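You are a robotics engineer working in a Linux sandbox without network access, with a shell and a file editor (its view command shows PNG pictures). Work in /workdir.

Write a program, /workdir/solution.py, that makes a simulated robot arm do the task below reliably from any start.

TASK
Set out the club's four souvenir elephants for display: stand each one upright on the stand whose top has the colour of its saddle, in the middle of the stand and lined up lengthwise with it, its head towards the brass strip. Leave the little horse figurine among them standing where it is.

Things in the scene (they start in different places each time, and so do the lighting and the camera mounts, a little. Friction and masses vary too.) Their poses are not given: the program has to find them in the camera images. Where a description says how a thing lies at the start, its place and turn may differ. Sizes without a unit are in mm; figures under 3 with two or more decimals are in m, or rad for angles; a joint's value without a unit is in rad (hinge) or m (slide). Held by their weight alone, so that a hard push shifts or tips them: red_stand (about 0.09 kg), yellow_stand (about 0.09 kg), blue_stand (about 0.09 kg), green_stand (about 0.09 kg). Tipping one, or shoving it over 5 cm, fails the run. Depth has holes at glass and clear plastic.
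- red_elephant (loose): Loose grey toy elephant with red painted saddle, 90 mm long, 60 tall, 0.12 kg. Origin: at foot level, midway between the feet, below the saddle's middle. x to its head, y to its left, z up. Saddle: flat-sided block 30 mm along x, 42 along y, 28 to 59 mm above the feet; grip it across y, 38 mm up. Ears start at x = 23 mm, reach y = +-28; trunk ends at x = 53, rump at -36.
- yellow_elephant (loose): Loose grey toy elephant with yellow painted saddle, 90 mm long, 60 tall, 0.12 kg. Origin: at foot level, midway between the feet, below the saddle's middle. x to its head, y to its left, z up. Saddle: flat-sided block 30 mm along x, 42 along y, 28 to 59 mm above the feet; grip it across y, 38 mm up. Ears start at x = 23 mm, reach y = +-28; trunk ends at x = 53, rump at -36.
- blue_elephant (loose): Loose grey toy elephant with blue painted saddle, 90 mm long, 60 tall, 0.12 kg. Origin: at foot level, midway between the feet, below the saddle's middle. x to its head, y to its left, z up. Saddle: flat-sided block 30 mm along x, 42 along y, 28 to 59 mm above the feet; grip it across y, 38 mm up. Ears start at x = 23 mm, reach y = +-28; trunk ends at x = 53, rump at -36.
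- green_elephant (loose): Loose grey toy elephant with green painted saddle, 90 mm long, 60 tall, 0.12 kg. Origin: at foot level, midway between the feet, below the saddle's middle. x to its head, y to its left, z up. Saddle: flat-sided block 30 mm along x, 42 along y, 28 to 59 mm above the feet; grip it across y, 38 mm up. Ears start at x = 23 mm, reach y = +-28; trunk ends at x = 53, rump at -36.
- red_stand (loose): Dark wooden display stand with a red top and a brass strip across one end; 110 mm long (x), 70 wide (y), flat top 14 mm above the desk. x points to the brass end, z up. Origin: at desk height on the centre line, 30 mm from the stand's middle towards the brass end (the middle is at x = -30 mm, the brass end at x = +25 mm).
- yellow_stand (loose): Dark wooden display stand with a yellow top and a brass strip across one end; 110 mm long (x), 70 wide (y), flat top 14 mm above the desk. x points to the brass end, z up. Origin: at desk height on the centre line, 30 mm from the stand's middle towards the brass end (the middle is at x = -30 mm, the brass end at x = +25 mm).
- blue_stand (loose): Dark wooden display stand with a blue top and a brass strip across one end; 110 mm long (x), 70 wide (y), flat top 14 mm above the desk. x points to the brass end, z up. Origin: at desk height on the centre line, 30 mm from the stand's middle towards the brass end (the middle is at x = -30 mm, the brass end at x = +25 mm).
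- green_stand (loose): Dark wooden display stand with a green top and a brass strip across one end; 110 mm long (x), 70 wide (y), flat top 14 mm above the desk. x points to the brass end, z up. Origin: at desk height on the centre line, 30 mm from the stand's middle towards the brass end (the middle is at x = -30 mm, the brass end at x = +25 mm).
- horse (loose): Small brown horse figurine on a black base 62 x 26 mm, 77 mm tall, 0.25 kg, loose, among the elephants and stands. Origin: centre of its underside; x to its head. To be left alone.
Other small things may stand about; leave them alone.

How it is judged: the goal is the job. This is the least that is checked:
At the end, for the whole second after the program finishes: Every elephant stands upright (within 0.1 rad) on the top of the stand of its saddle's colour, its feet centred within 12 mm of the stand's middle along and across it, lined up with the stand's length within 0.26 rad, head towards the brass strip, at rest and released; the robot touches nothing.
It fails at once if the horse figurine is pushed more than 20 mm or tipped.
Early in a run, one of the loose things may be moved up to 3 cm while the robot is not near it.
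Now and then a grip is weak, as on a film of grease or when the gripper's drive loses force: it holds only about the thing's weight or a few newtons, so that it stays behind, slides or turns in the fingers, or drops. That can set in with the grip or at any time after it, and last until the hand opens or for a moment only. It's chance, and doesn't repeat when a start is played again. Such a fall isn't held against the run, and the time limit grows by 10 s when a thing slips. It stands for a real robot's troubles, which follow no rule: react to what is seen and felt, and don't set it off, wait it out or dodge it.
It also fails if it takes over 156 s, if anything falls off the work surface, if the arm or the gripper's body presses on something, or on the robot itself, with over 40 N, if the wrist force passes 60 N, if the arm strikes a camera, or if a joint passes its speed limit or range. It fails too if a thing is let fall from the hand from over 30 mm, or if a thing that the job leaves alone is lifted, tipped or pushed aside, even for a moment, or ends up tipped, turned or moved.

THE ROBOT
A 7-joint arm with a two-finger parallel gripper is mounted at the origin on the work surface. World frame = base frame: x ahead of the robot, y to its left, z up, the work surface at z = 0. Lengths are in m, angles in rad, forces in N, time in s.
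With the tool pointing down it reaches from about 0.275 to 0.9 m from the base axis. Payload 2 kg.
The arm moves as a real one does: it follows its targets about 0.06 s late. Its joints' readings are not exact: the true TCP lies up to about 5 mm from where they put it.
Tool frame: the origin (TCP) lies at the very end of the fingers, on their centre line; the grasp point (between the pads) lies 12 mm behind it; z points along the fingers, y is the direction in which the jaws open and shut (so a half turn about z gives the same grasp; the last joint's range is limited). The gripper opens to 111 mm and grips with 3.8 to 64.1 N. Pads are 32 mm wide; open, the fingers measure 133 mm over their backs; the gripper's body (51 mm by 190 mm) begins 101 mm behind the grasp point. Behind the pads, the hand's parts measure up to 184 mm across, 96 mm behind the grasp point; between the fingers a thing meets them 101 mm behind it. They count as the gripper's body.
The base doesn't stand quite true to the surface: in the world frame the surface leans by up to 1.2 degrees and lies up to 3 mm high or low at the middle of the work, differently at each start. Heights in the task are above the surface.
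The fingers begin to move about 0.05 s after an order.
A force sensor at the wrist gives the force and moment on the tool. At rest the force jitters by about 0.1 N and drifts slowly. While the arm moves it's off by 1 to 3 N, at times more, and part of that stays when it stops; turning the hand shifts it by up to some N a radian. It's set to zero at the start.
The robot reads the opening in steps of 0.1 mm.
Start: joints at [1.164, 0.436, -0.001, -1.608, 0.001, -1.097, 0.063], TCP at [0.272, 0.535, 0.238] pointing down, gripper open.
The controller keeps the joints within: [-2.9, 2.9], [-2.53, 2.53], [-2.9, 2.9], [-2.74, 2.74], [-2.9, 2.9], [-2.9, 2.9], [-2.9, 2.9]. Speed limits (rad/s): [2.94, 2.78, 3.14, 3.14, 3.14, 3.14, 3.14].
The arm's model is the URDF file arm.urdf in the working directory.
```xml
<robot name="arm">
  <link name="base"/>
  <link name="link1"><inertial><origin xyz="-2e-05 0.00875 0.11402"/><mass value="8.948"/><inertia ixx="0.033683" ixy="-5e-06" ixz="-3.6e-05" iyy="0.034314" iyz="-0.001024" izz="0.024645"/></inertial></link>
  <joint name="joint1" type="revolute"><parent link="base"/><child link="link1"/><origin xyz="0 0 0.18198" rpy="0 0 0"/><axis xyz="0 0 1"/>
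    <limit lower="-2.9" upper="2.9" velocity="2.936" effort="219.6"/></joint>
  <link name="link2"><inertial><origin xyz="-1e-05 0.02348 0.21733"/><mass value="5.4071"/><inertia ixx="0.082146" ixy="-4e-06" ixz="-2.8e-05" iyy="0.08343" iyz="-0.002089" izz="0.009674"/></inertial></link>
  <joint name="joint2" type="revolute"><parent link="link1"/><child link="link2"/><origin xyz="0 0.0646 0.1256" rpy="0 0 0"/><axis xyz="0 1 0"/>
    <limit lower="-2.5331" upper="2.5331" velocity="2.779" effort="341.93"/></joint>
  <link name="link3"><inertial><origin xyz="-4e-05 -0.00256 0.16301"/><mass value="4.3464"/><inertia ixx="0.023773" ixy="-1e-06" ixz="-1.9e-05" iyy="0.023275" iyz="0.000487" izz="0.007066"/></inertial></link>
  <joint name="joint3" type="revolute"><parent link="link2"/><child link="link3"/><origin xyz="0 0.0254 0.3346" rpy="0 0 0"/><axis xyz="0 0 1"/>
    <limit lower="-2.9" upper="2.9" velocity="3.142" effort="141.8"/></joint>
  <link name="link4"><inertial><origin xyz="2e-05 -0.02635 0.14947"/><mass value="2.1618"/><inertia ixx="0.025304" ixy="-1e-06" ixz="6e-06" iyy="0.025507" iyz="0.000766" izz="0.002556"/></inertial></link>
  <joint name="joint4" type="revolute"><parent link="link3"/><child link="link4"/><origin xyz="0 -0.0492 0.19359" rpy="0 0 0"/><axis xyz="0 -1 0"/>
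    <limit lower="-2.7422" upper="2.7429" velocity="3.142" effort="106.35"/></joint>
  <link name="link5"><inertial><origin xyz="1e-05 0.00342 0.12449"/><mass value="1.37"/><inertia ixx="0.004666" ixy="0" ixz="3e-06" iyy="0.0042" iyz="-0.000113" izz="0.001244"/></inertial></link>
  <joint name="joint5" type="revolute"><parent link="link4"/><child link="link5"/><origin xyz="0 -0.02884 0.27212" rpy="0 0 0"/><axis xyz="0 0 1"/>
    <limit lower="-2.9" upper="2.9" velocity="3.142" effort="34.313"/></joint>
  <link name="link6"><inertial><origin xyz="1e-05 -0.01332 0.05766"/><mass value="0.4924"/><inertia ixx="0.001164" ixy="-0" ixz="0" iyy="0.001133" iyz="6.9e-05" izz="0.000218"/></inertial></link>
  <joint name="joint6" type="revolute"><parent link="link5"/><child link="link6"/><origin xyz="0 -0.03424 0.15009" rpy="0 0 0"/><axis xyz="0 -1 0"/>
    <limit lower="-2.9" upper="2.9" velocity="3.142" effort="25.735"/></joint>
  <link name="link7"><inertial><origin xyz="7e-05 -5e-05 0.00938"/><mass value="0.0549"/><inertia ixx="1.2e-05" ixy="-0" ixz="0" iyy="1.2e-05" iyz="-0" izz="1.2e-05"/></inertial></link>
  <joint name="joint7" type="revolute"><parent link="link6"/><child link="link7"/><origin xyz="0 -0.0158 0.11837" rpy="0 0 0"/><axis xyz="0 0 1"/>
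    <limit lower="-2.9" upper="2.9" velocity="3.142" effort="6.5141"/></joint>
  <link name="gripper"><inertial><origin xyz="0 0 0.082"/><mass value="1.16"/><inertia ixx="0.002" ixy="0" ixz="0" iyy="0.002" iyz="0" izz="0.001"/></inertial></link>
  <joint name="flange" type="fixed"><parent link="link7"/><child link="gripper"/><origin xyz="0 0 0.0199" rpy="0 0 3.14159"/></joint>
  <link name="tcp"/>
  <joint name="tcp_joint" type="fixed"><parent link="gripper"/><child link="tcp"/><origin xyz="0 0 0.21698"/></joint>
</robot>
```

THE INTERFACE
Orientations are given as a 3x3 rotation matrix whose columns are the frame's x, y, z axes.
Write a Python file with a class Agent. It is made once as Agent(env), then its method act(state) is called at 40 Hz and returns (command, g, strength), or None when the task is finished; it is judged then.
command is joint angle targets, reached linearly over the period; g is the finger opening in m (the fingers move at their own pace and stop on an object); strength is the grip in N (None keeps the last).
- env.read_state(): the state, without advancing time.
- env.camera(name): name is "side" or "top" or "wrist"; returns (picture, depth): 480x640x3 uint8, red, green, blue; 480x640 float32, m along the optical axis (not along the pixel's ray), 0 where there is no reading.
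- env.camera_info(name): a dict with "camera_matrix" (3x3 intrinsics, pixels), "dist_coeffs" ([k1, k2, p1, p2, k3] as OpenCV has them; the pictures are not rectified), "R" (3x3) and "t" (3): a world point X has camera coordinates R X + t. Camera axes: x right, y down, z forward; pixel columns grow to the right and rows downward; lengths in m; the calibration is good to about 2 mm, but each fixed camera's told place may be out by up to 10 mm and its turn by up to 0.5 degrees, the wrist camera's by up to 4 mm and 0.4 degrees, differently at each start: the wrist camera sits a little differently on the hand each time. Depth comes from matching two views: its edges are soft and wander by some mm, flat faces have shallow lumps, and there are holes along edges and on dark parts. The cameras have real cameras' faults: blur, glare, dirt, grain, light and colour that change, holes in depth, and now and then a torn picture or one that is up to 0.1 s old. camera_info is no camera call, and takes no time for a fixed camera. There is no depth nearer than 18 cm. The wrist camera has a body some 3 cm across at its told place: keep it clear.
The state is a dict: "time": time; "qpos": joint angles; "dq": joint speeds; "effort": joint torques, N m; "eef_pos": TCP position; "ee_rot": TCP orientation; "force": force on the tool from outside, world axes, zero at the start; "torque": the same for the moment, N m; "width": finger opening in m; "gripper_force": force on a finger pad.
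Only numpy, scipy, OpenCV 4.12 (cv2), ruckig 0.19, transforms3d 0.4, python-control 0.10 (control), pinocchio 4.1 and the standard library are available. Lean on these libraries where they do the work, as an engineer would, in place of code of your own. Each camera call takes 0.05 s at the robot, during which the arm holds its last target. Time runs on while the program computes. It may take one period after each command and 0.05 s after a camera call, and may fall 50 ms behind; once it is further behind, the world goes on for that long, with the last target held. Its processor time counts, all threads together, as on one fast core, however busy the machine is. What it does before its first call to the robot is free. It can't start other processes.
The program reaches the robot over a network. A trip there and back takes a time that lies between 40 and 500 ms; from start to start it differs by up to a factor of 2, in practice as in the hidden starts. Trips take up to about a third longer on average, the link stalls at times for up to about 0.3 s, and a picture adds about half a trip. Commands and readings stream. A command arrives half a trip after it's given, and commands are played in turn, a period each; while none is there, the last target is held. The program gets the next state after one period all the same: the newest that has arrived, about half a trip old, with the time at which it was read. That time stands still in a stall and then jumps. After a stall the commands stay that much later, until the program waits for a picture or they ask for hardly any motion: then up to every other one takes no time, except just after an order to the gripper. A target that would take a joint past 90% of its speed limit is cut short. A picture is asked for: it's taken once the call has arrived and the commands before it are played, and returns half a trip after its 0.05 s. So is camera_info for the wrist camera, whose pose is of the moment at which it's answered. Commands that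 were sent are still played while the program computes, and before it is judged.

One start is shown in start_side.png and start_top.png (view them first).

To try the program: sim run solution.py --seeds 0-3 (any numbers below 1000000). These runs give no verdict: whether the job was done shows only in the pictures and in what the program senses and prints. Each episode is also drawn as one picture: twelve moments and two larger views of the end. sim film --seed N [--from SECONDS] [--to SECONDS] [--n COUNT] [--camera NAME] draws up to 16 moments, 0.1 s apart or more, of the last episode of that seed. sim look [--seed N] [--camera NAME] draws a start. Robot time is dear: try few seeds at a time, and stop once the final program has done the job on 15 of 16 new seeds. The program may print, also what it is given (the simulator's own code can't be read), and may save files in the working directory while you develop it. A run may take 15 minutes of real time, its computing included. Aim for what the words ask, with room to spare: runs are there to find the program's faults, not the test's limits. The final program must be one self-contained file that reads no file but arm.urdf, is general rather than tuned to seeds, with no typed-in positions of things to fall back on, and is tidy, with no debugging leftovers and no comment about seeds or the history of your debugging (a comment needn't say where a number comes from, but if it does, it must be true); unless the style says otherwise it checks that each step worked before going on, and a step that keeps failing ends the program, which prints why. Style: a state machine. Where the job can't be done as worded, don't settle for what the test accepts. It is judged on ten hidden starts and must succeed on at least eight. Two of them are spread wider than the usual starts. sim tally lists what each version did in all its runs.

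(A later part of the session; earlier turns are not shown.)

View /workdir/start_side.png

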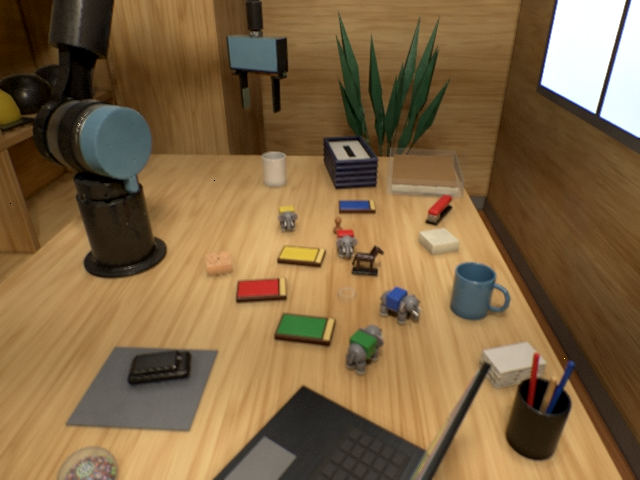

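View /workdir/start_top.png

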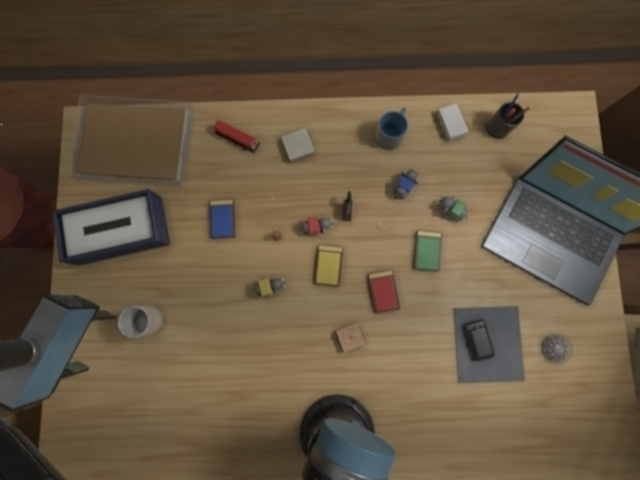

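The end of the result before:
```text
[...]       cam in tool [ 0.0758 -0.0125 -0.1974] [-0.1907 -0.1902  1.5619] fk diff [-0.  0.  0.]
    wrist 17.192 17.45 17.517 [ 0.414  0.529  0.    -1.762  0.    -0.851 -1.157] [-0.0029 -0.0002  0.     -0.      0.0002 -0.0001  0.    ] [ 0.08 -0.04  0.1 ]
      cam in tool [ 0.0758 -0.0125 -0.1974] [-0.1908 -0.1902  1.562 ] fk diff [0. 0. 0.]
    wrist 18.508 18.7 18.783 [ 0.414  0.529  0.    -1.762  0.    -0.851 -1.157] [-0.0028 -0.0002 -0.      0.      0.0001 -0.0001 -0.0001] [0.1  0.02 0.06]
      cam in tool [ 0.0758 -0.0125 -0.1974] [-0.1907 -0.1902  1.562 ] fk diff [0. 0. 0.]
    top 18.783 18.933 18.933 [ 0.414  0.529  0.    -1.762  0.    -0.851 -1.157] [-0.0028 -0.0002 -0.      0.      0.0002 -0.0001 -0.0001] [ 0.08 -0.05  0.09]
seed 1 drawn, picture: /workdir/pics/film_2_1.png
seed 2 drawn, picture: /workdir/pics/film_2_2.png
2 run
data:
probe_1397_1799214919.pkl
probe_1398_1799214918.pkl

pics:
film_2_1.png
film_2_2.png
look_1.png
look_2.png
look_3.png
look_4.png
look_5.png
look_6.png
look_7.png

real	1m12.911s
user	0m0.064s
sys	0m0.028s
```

```bash
cd /workdir; cat > viz.py <<'EOF'
import pickle,glob,cv2,numpy as np,sys
def dv(d,lo,hi):
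    v=cv2.applyColorMap(np.clip((d-lo)/(hi-lo)*255,0,255).astype(np.uint8),cv2.COLORMAP_TURBO); v[d==0]=0; return v
for k,f in enumerate(sorted(glob.glob('data/probe*'))):
    rec,log=pickle.load(open(f,'rb'))
    ims=[r['im'][...,::-1] for r in rec]
    cv2.imwrite(f'm{k}.png',np.vstack([np.hstack(ims[i:i+3]) for i in (3,6,9,12)]))
    ds=[dv(r['d'],*np.percentile(r['d'][r['d']>0],[1,99])) for r in rec]
    cv2.imwrite(f'd{k}.png',np.vstack([np.hstack(ds[i:i+3]) for i in (3,6,9,12)]))
EOF
python viz.py
```

View /workdir/m0.png

View /workdir/d0.png

View /workdir/m1.png

View /workdir/pics/film_2_1.png

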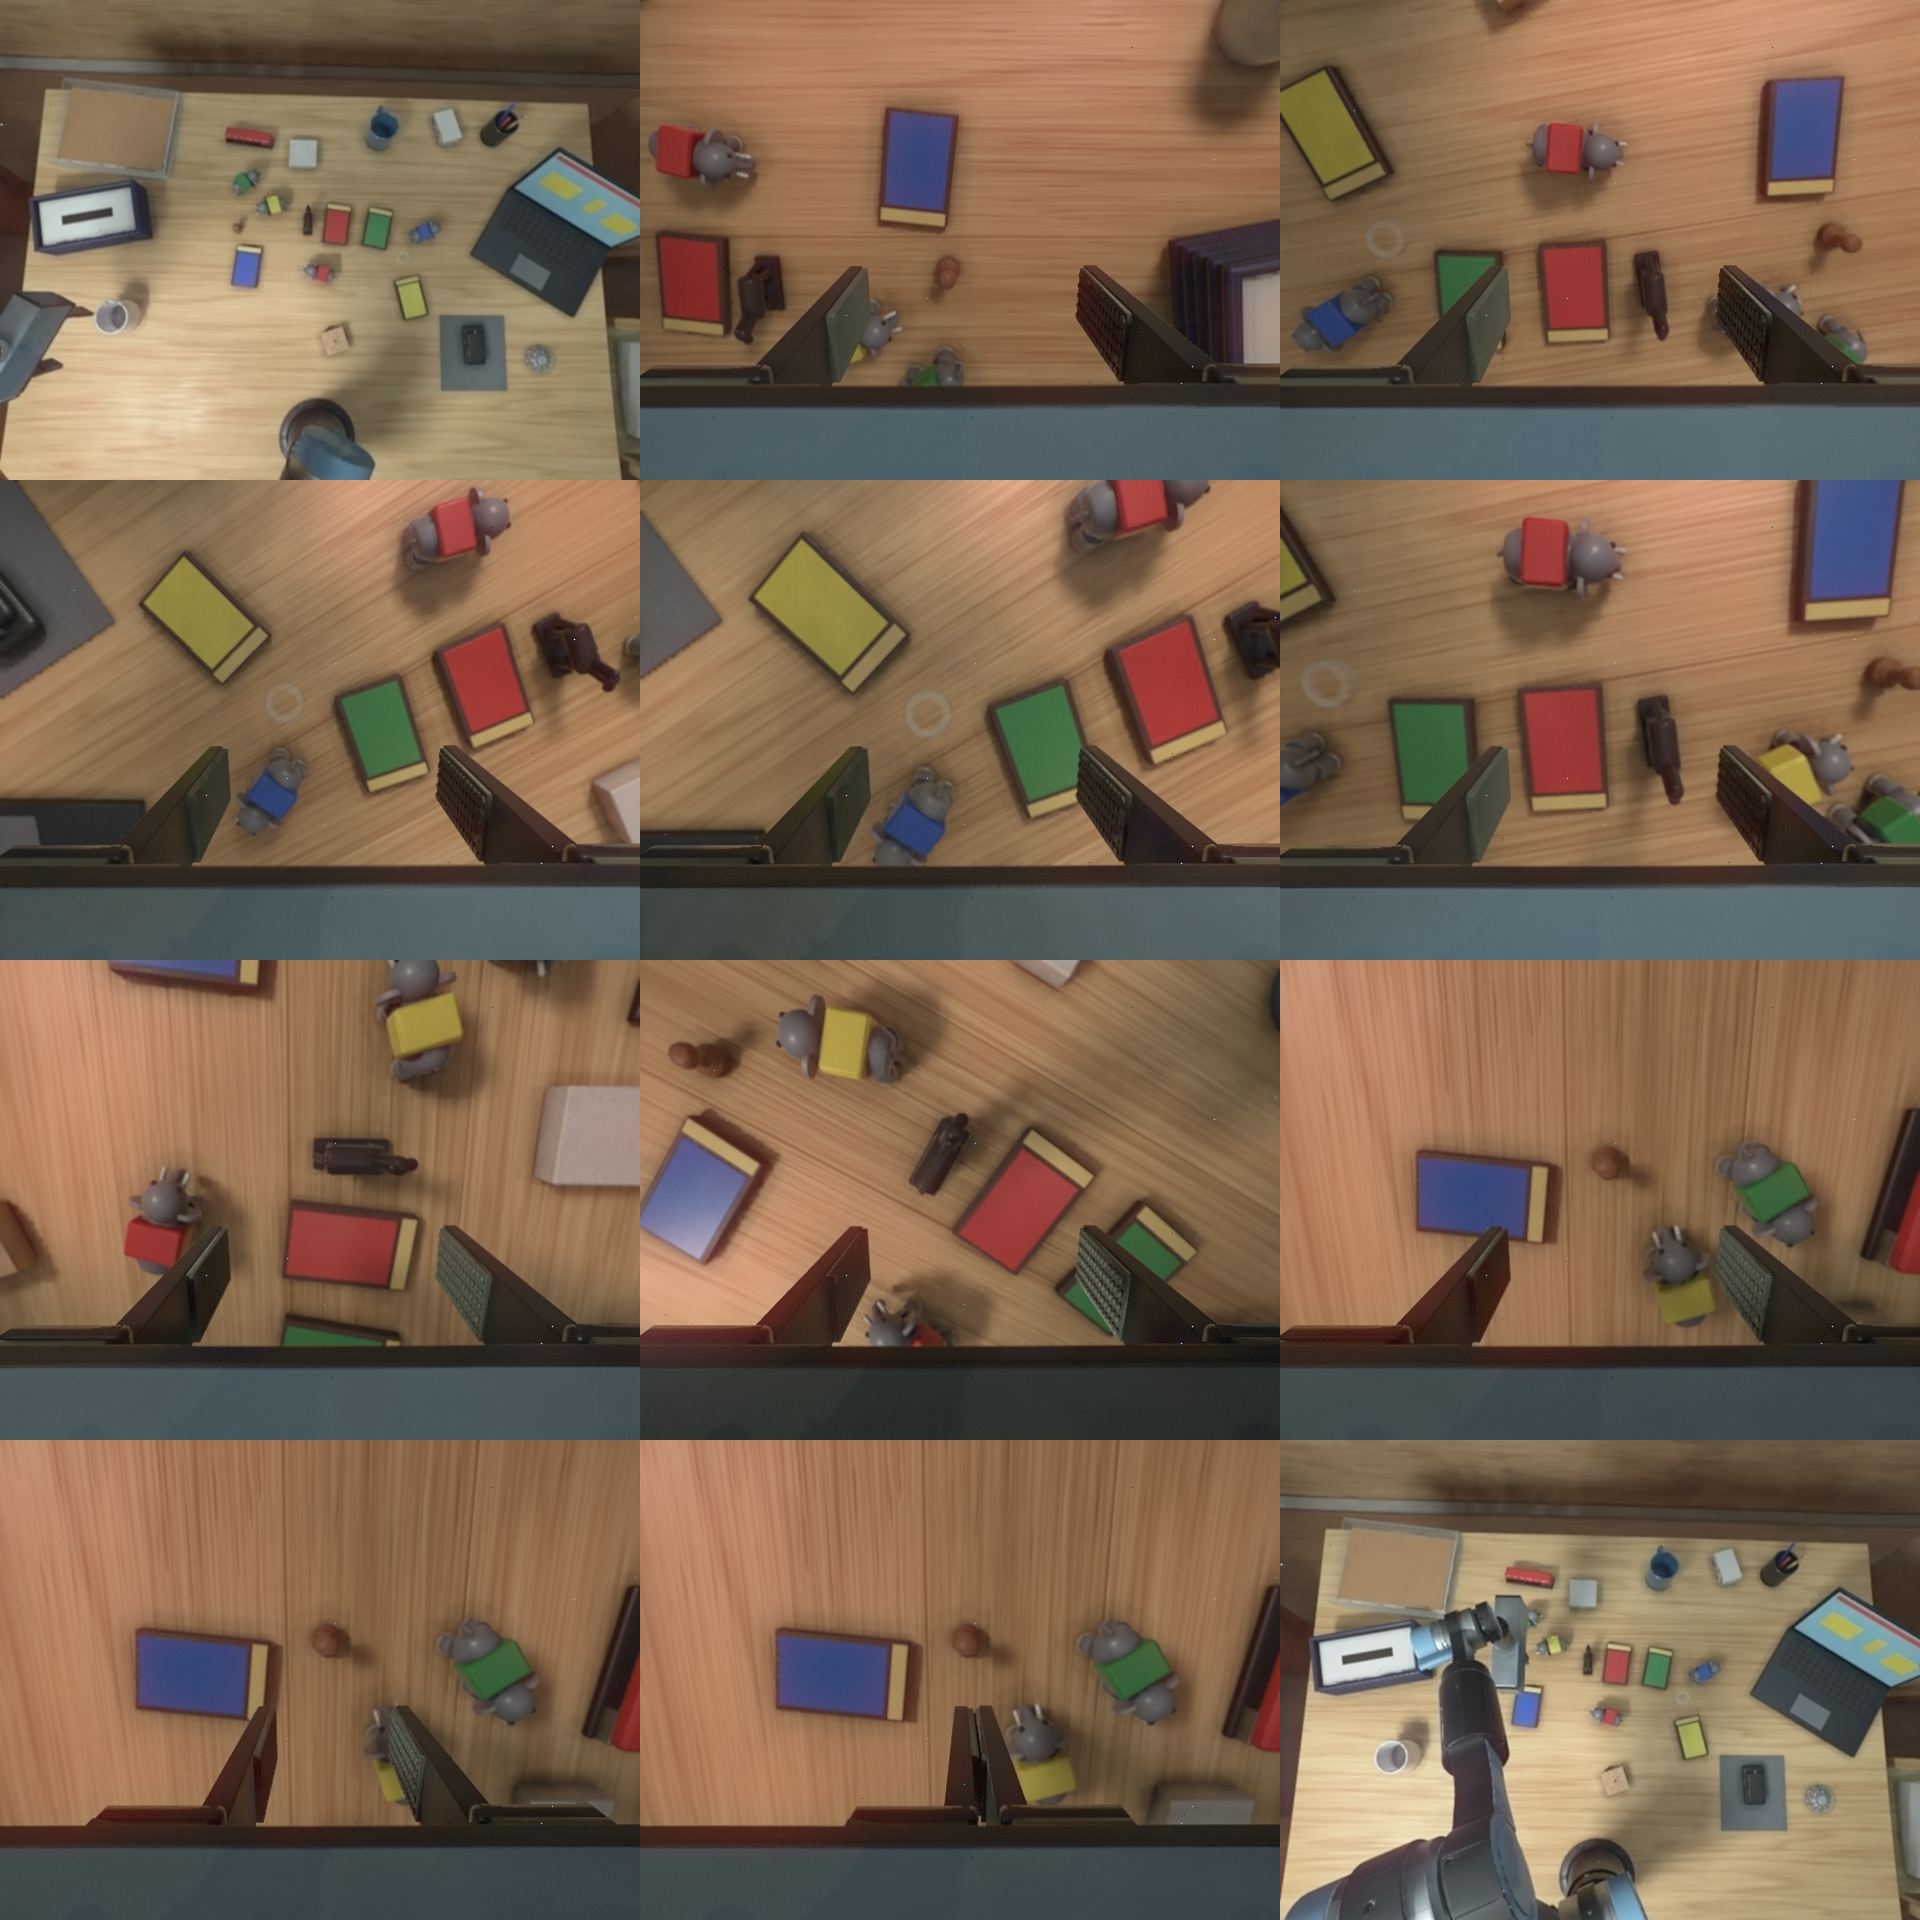

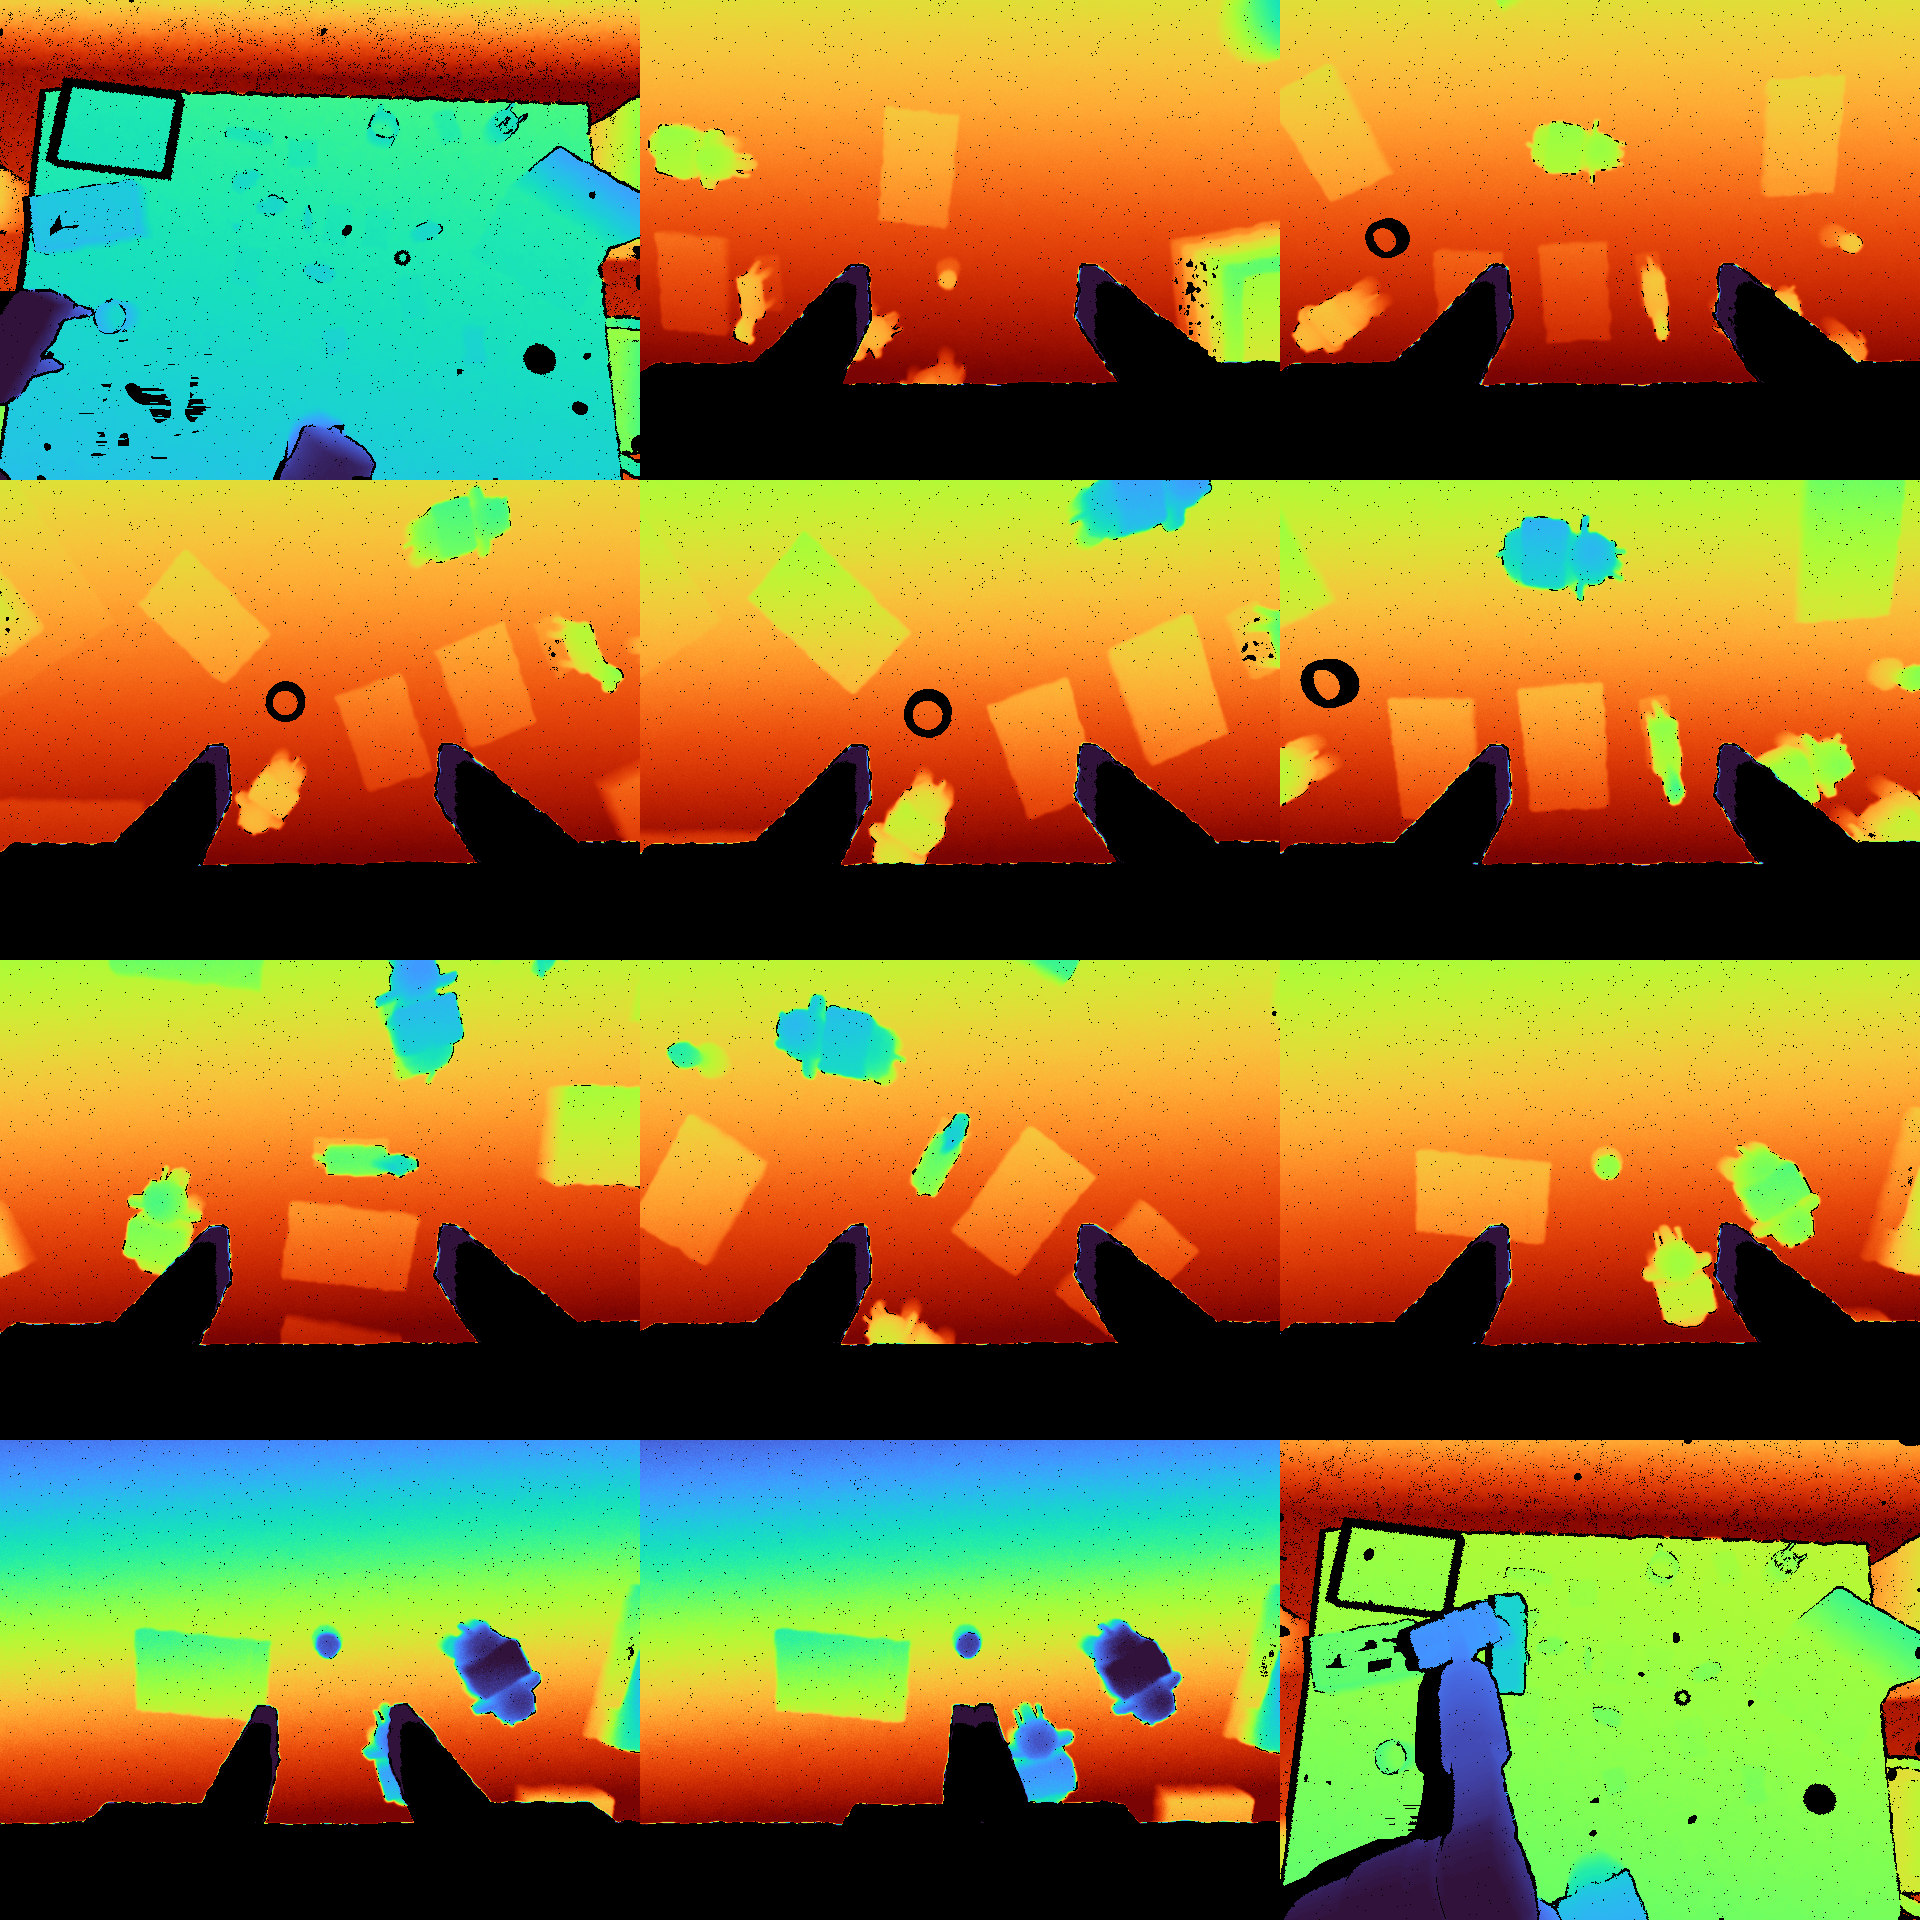

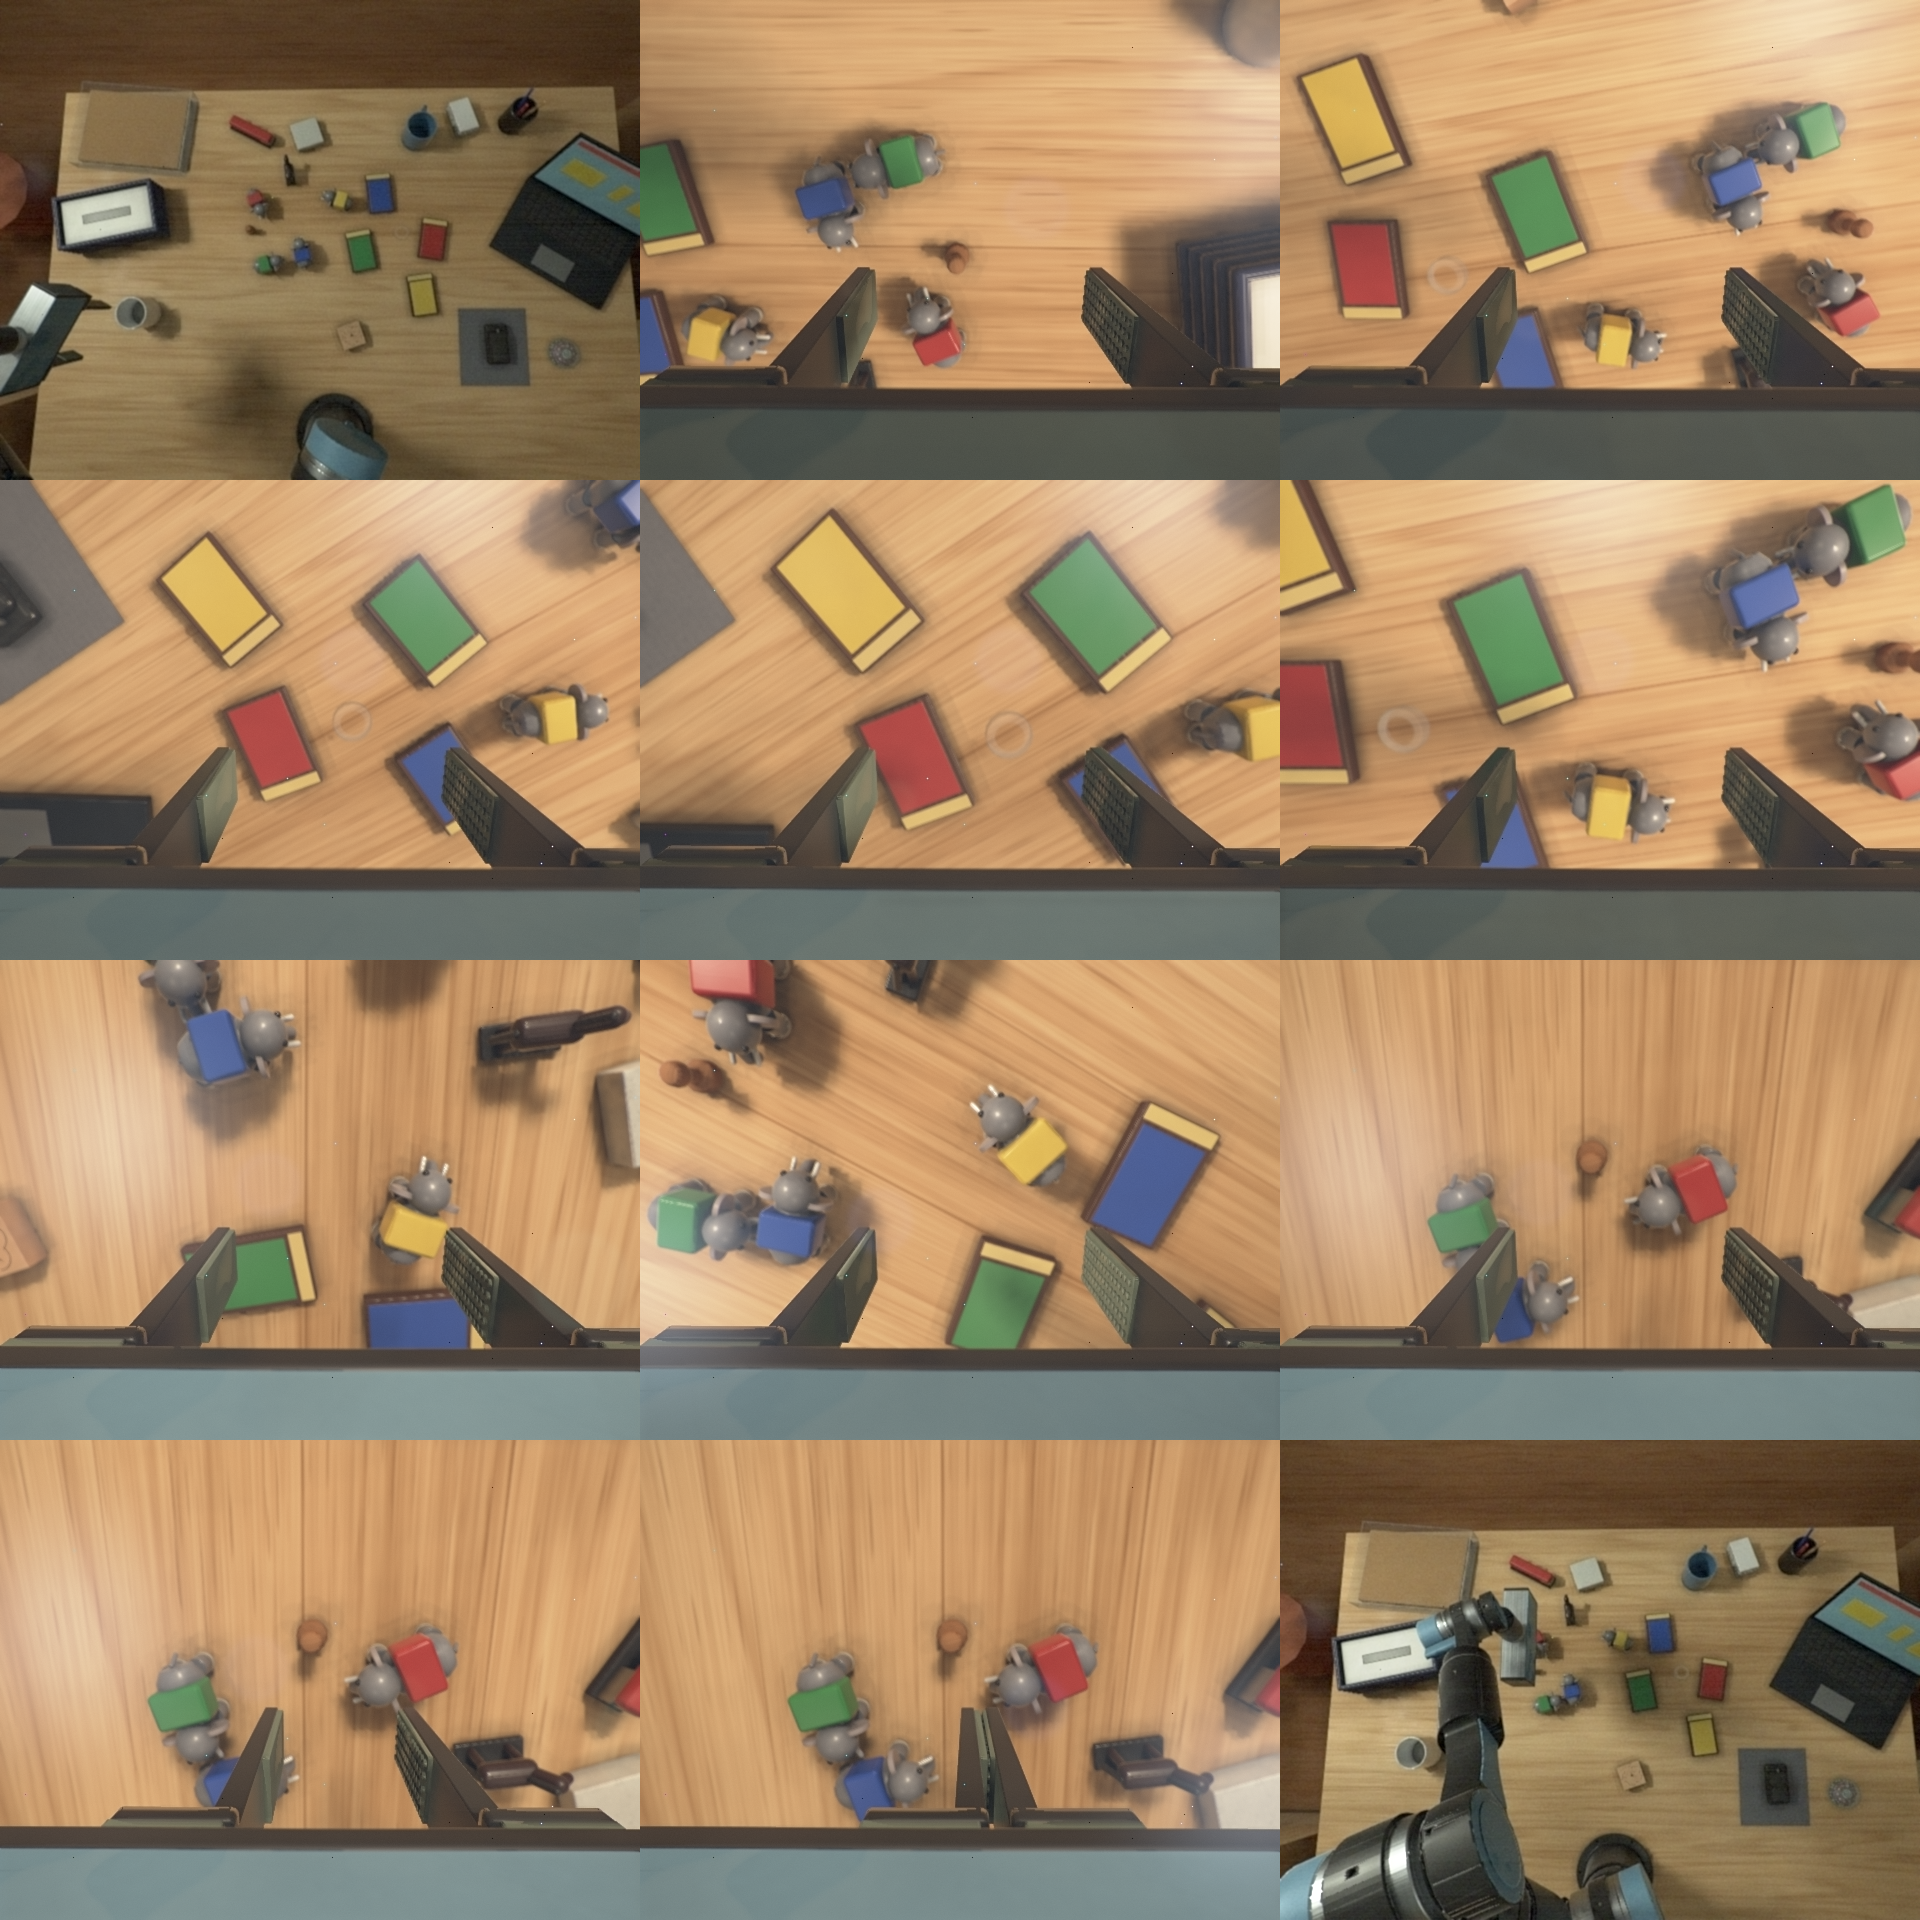

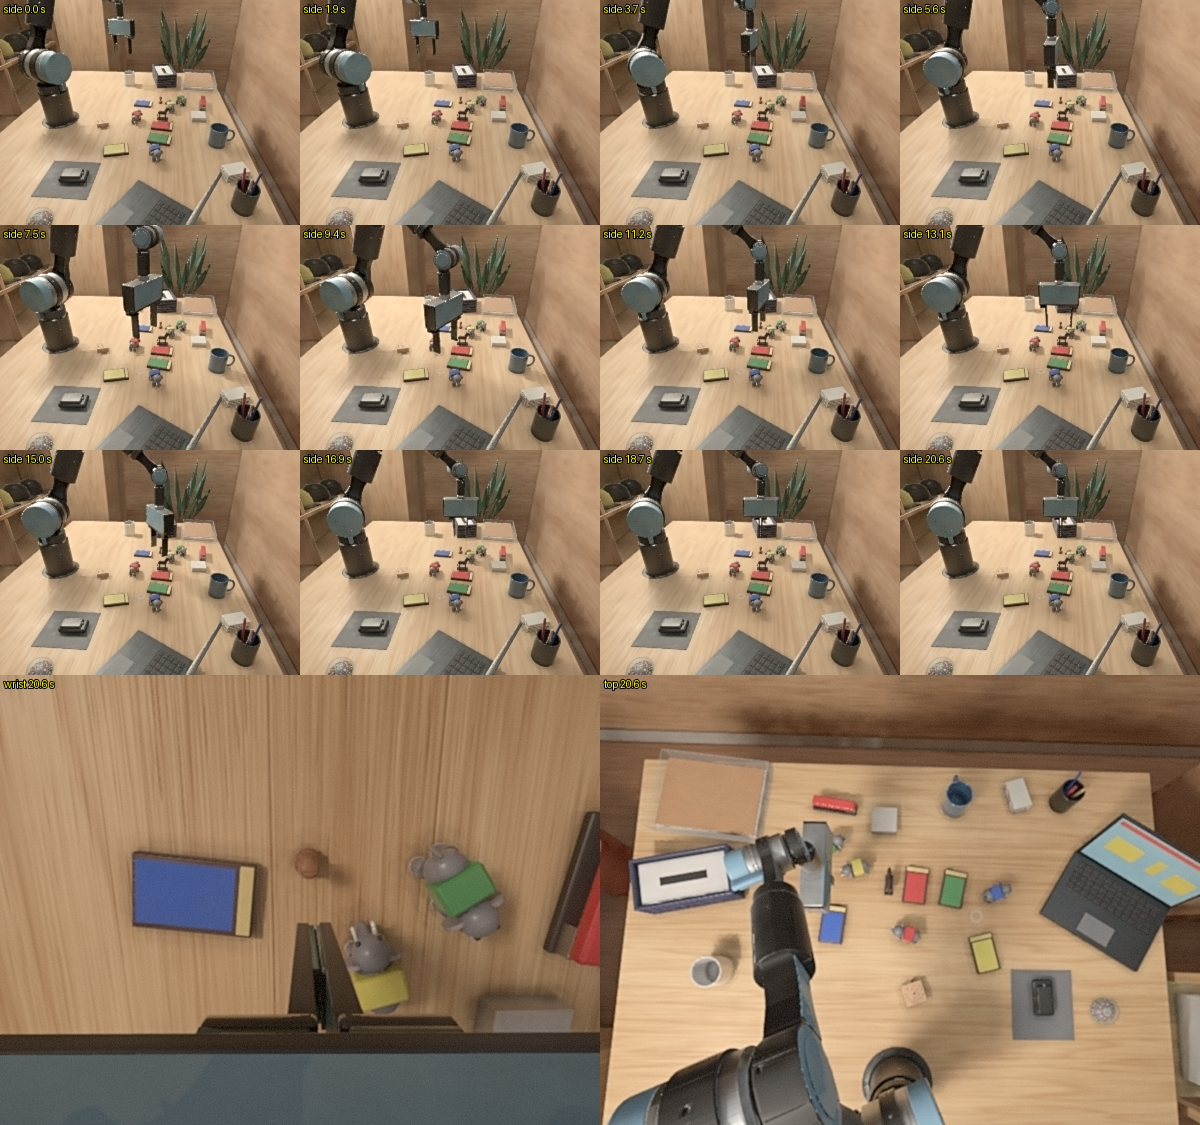

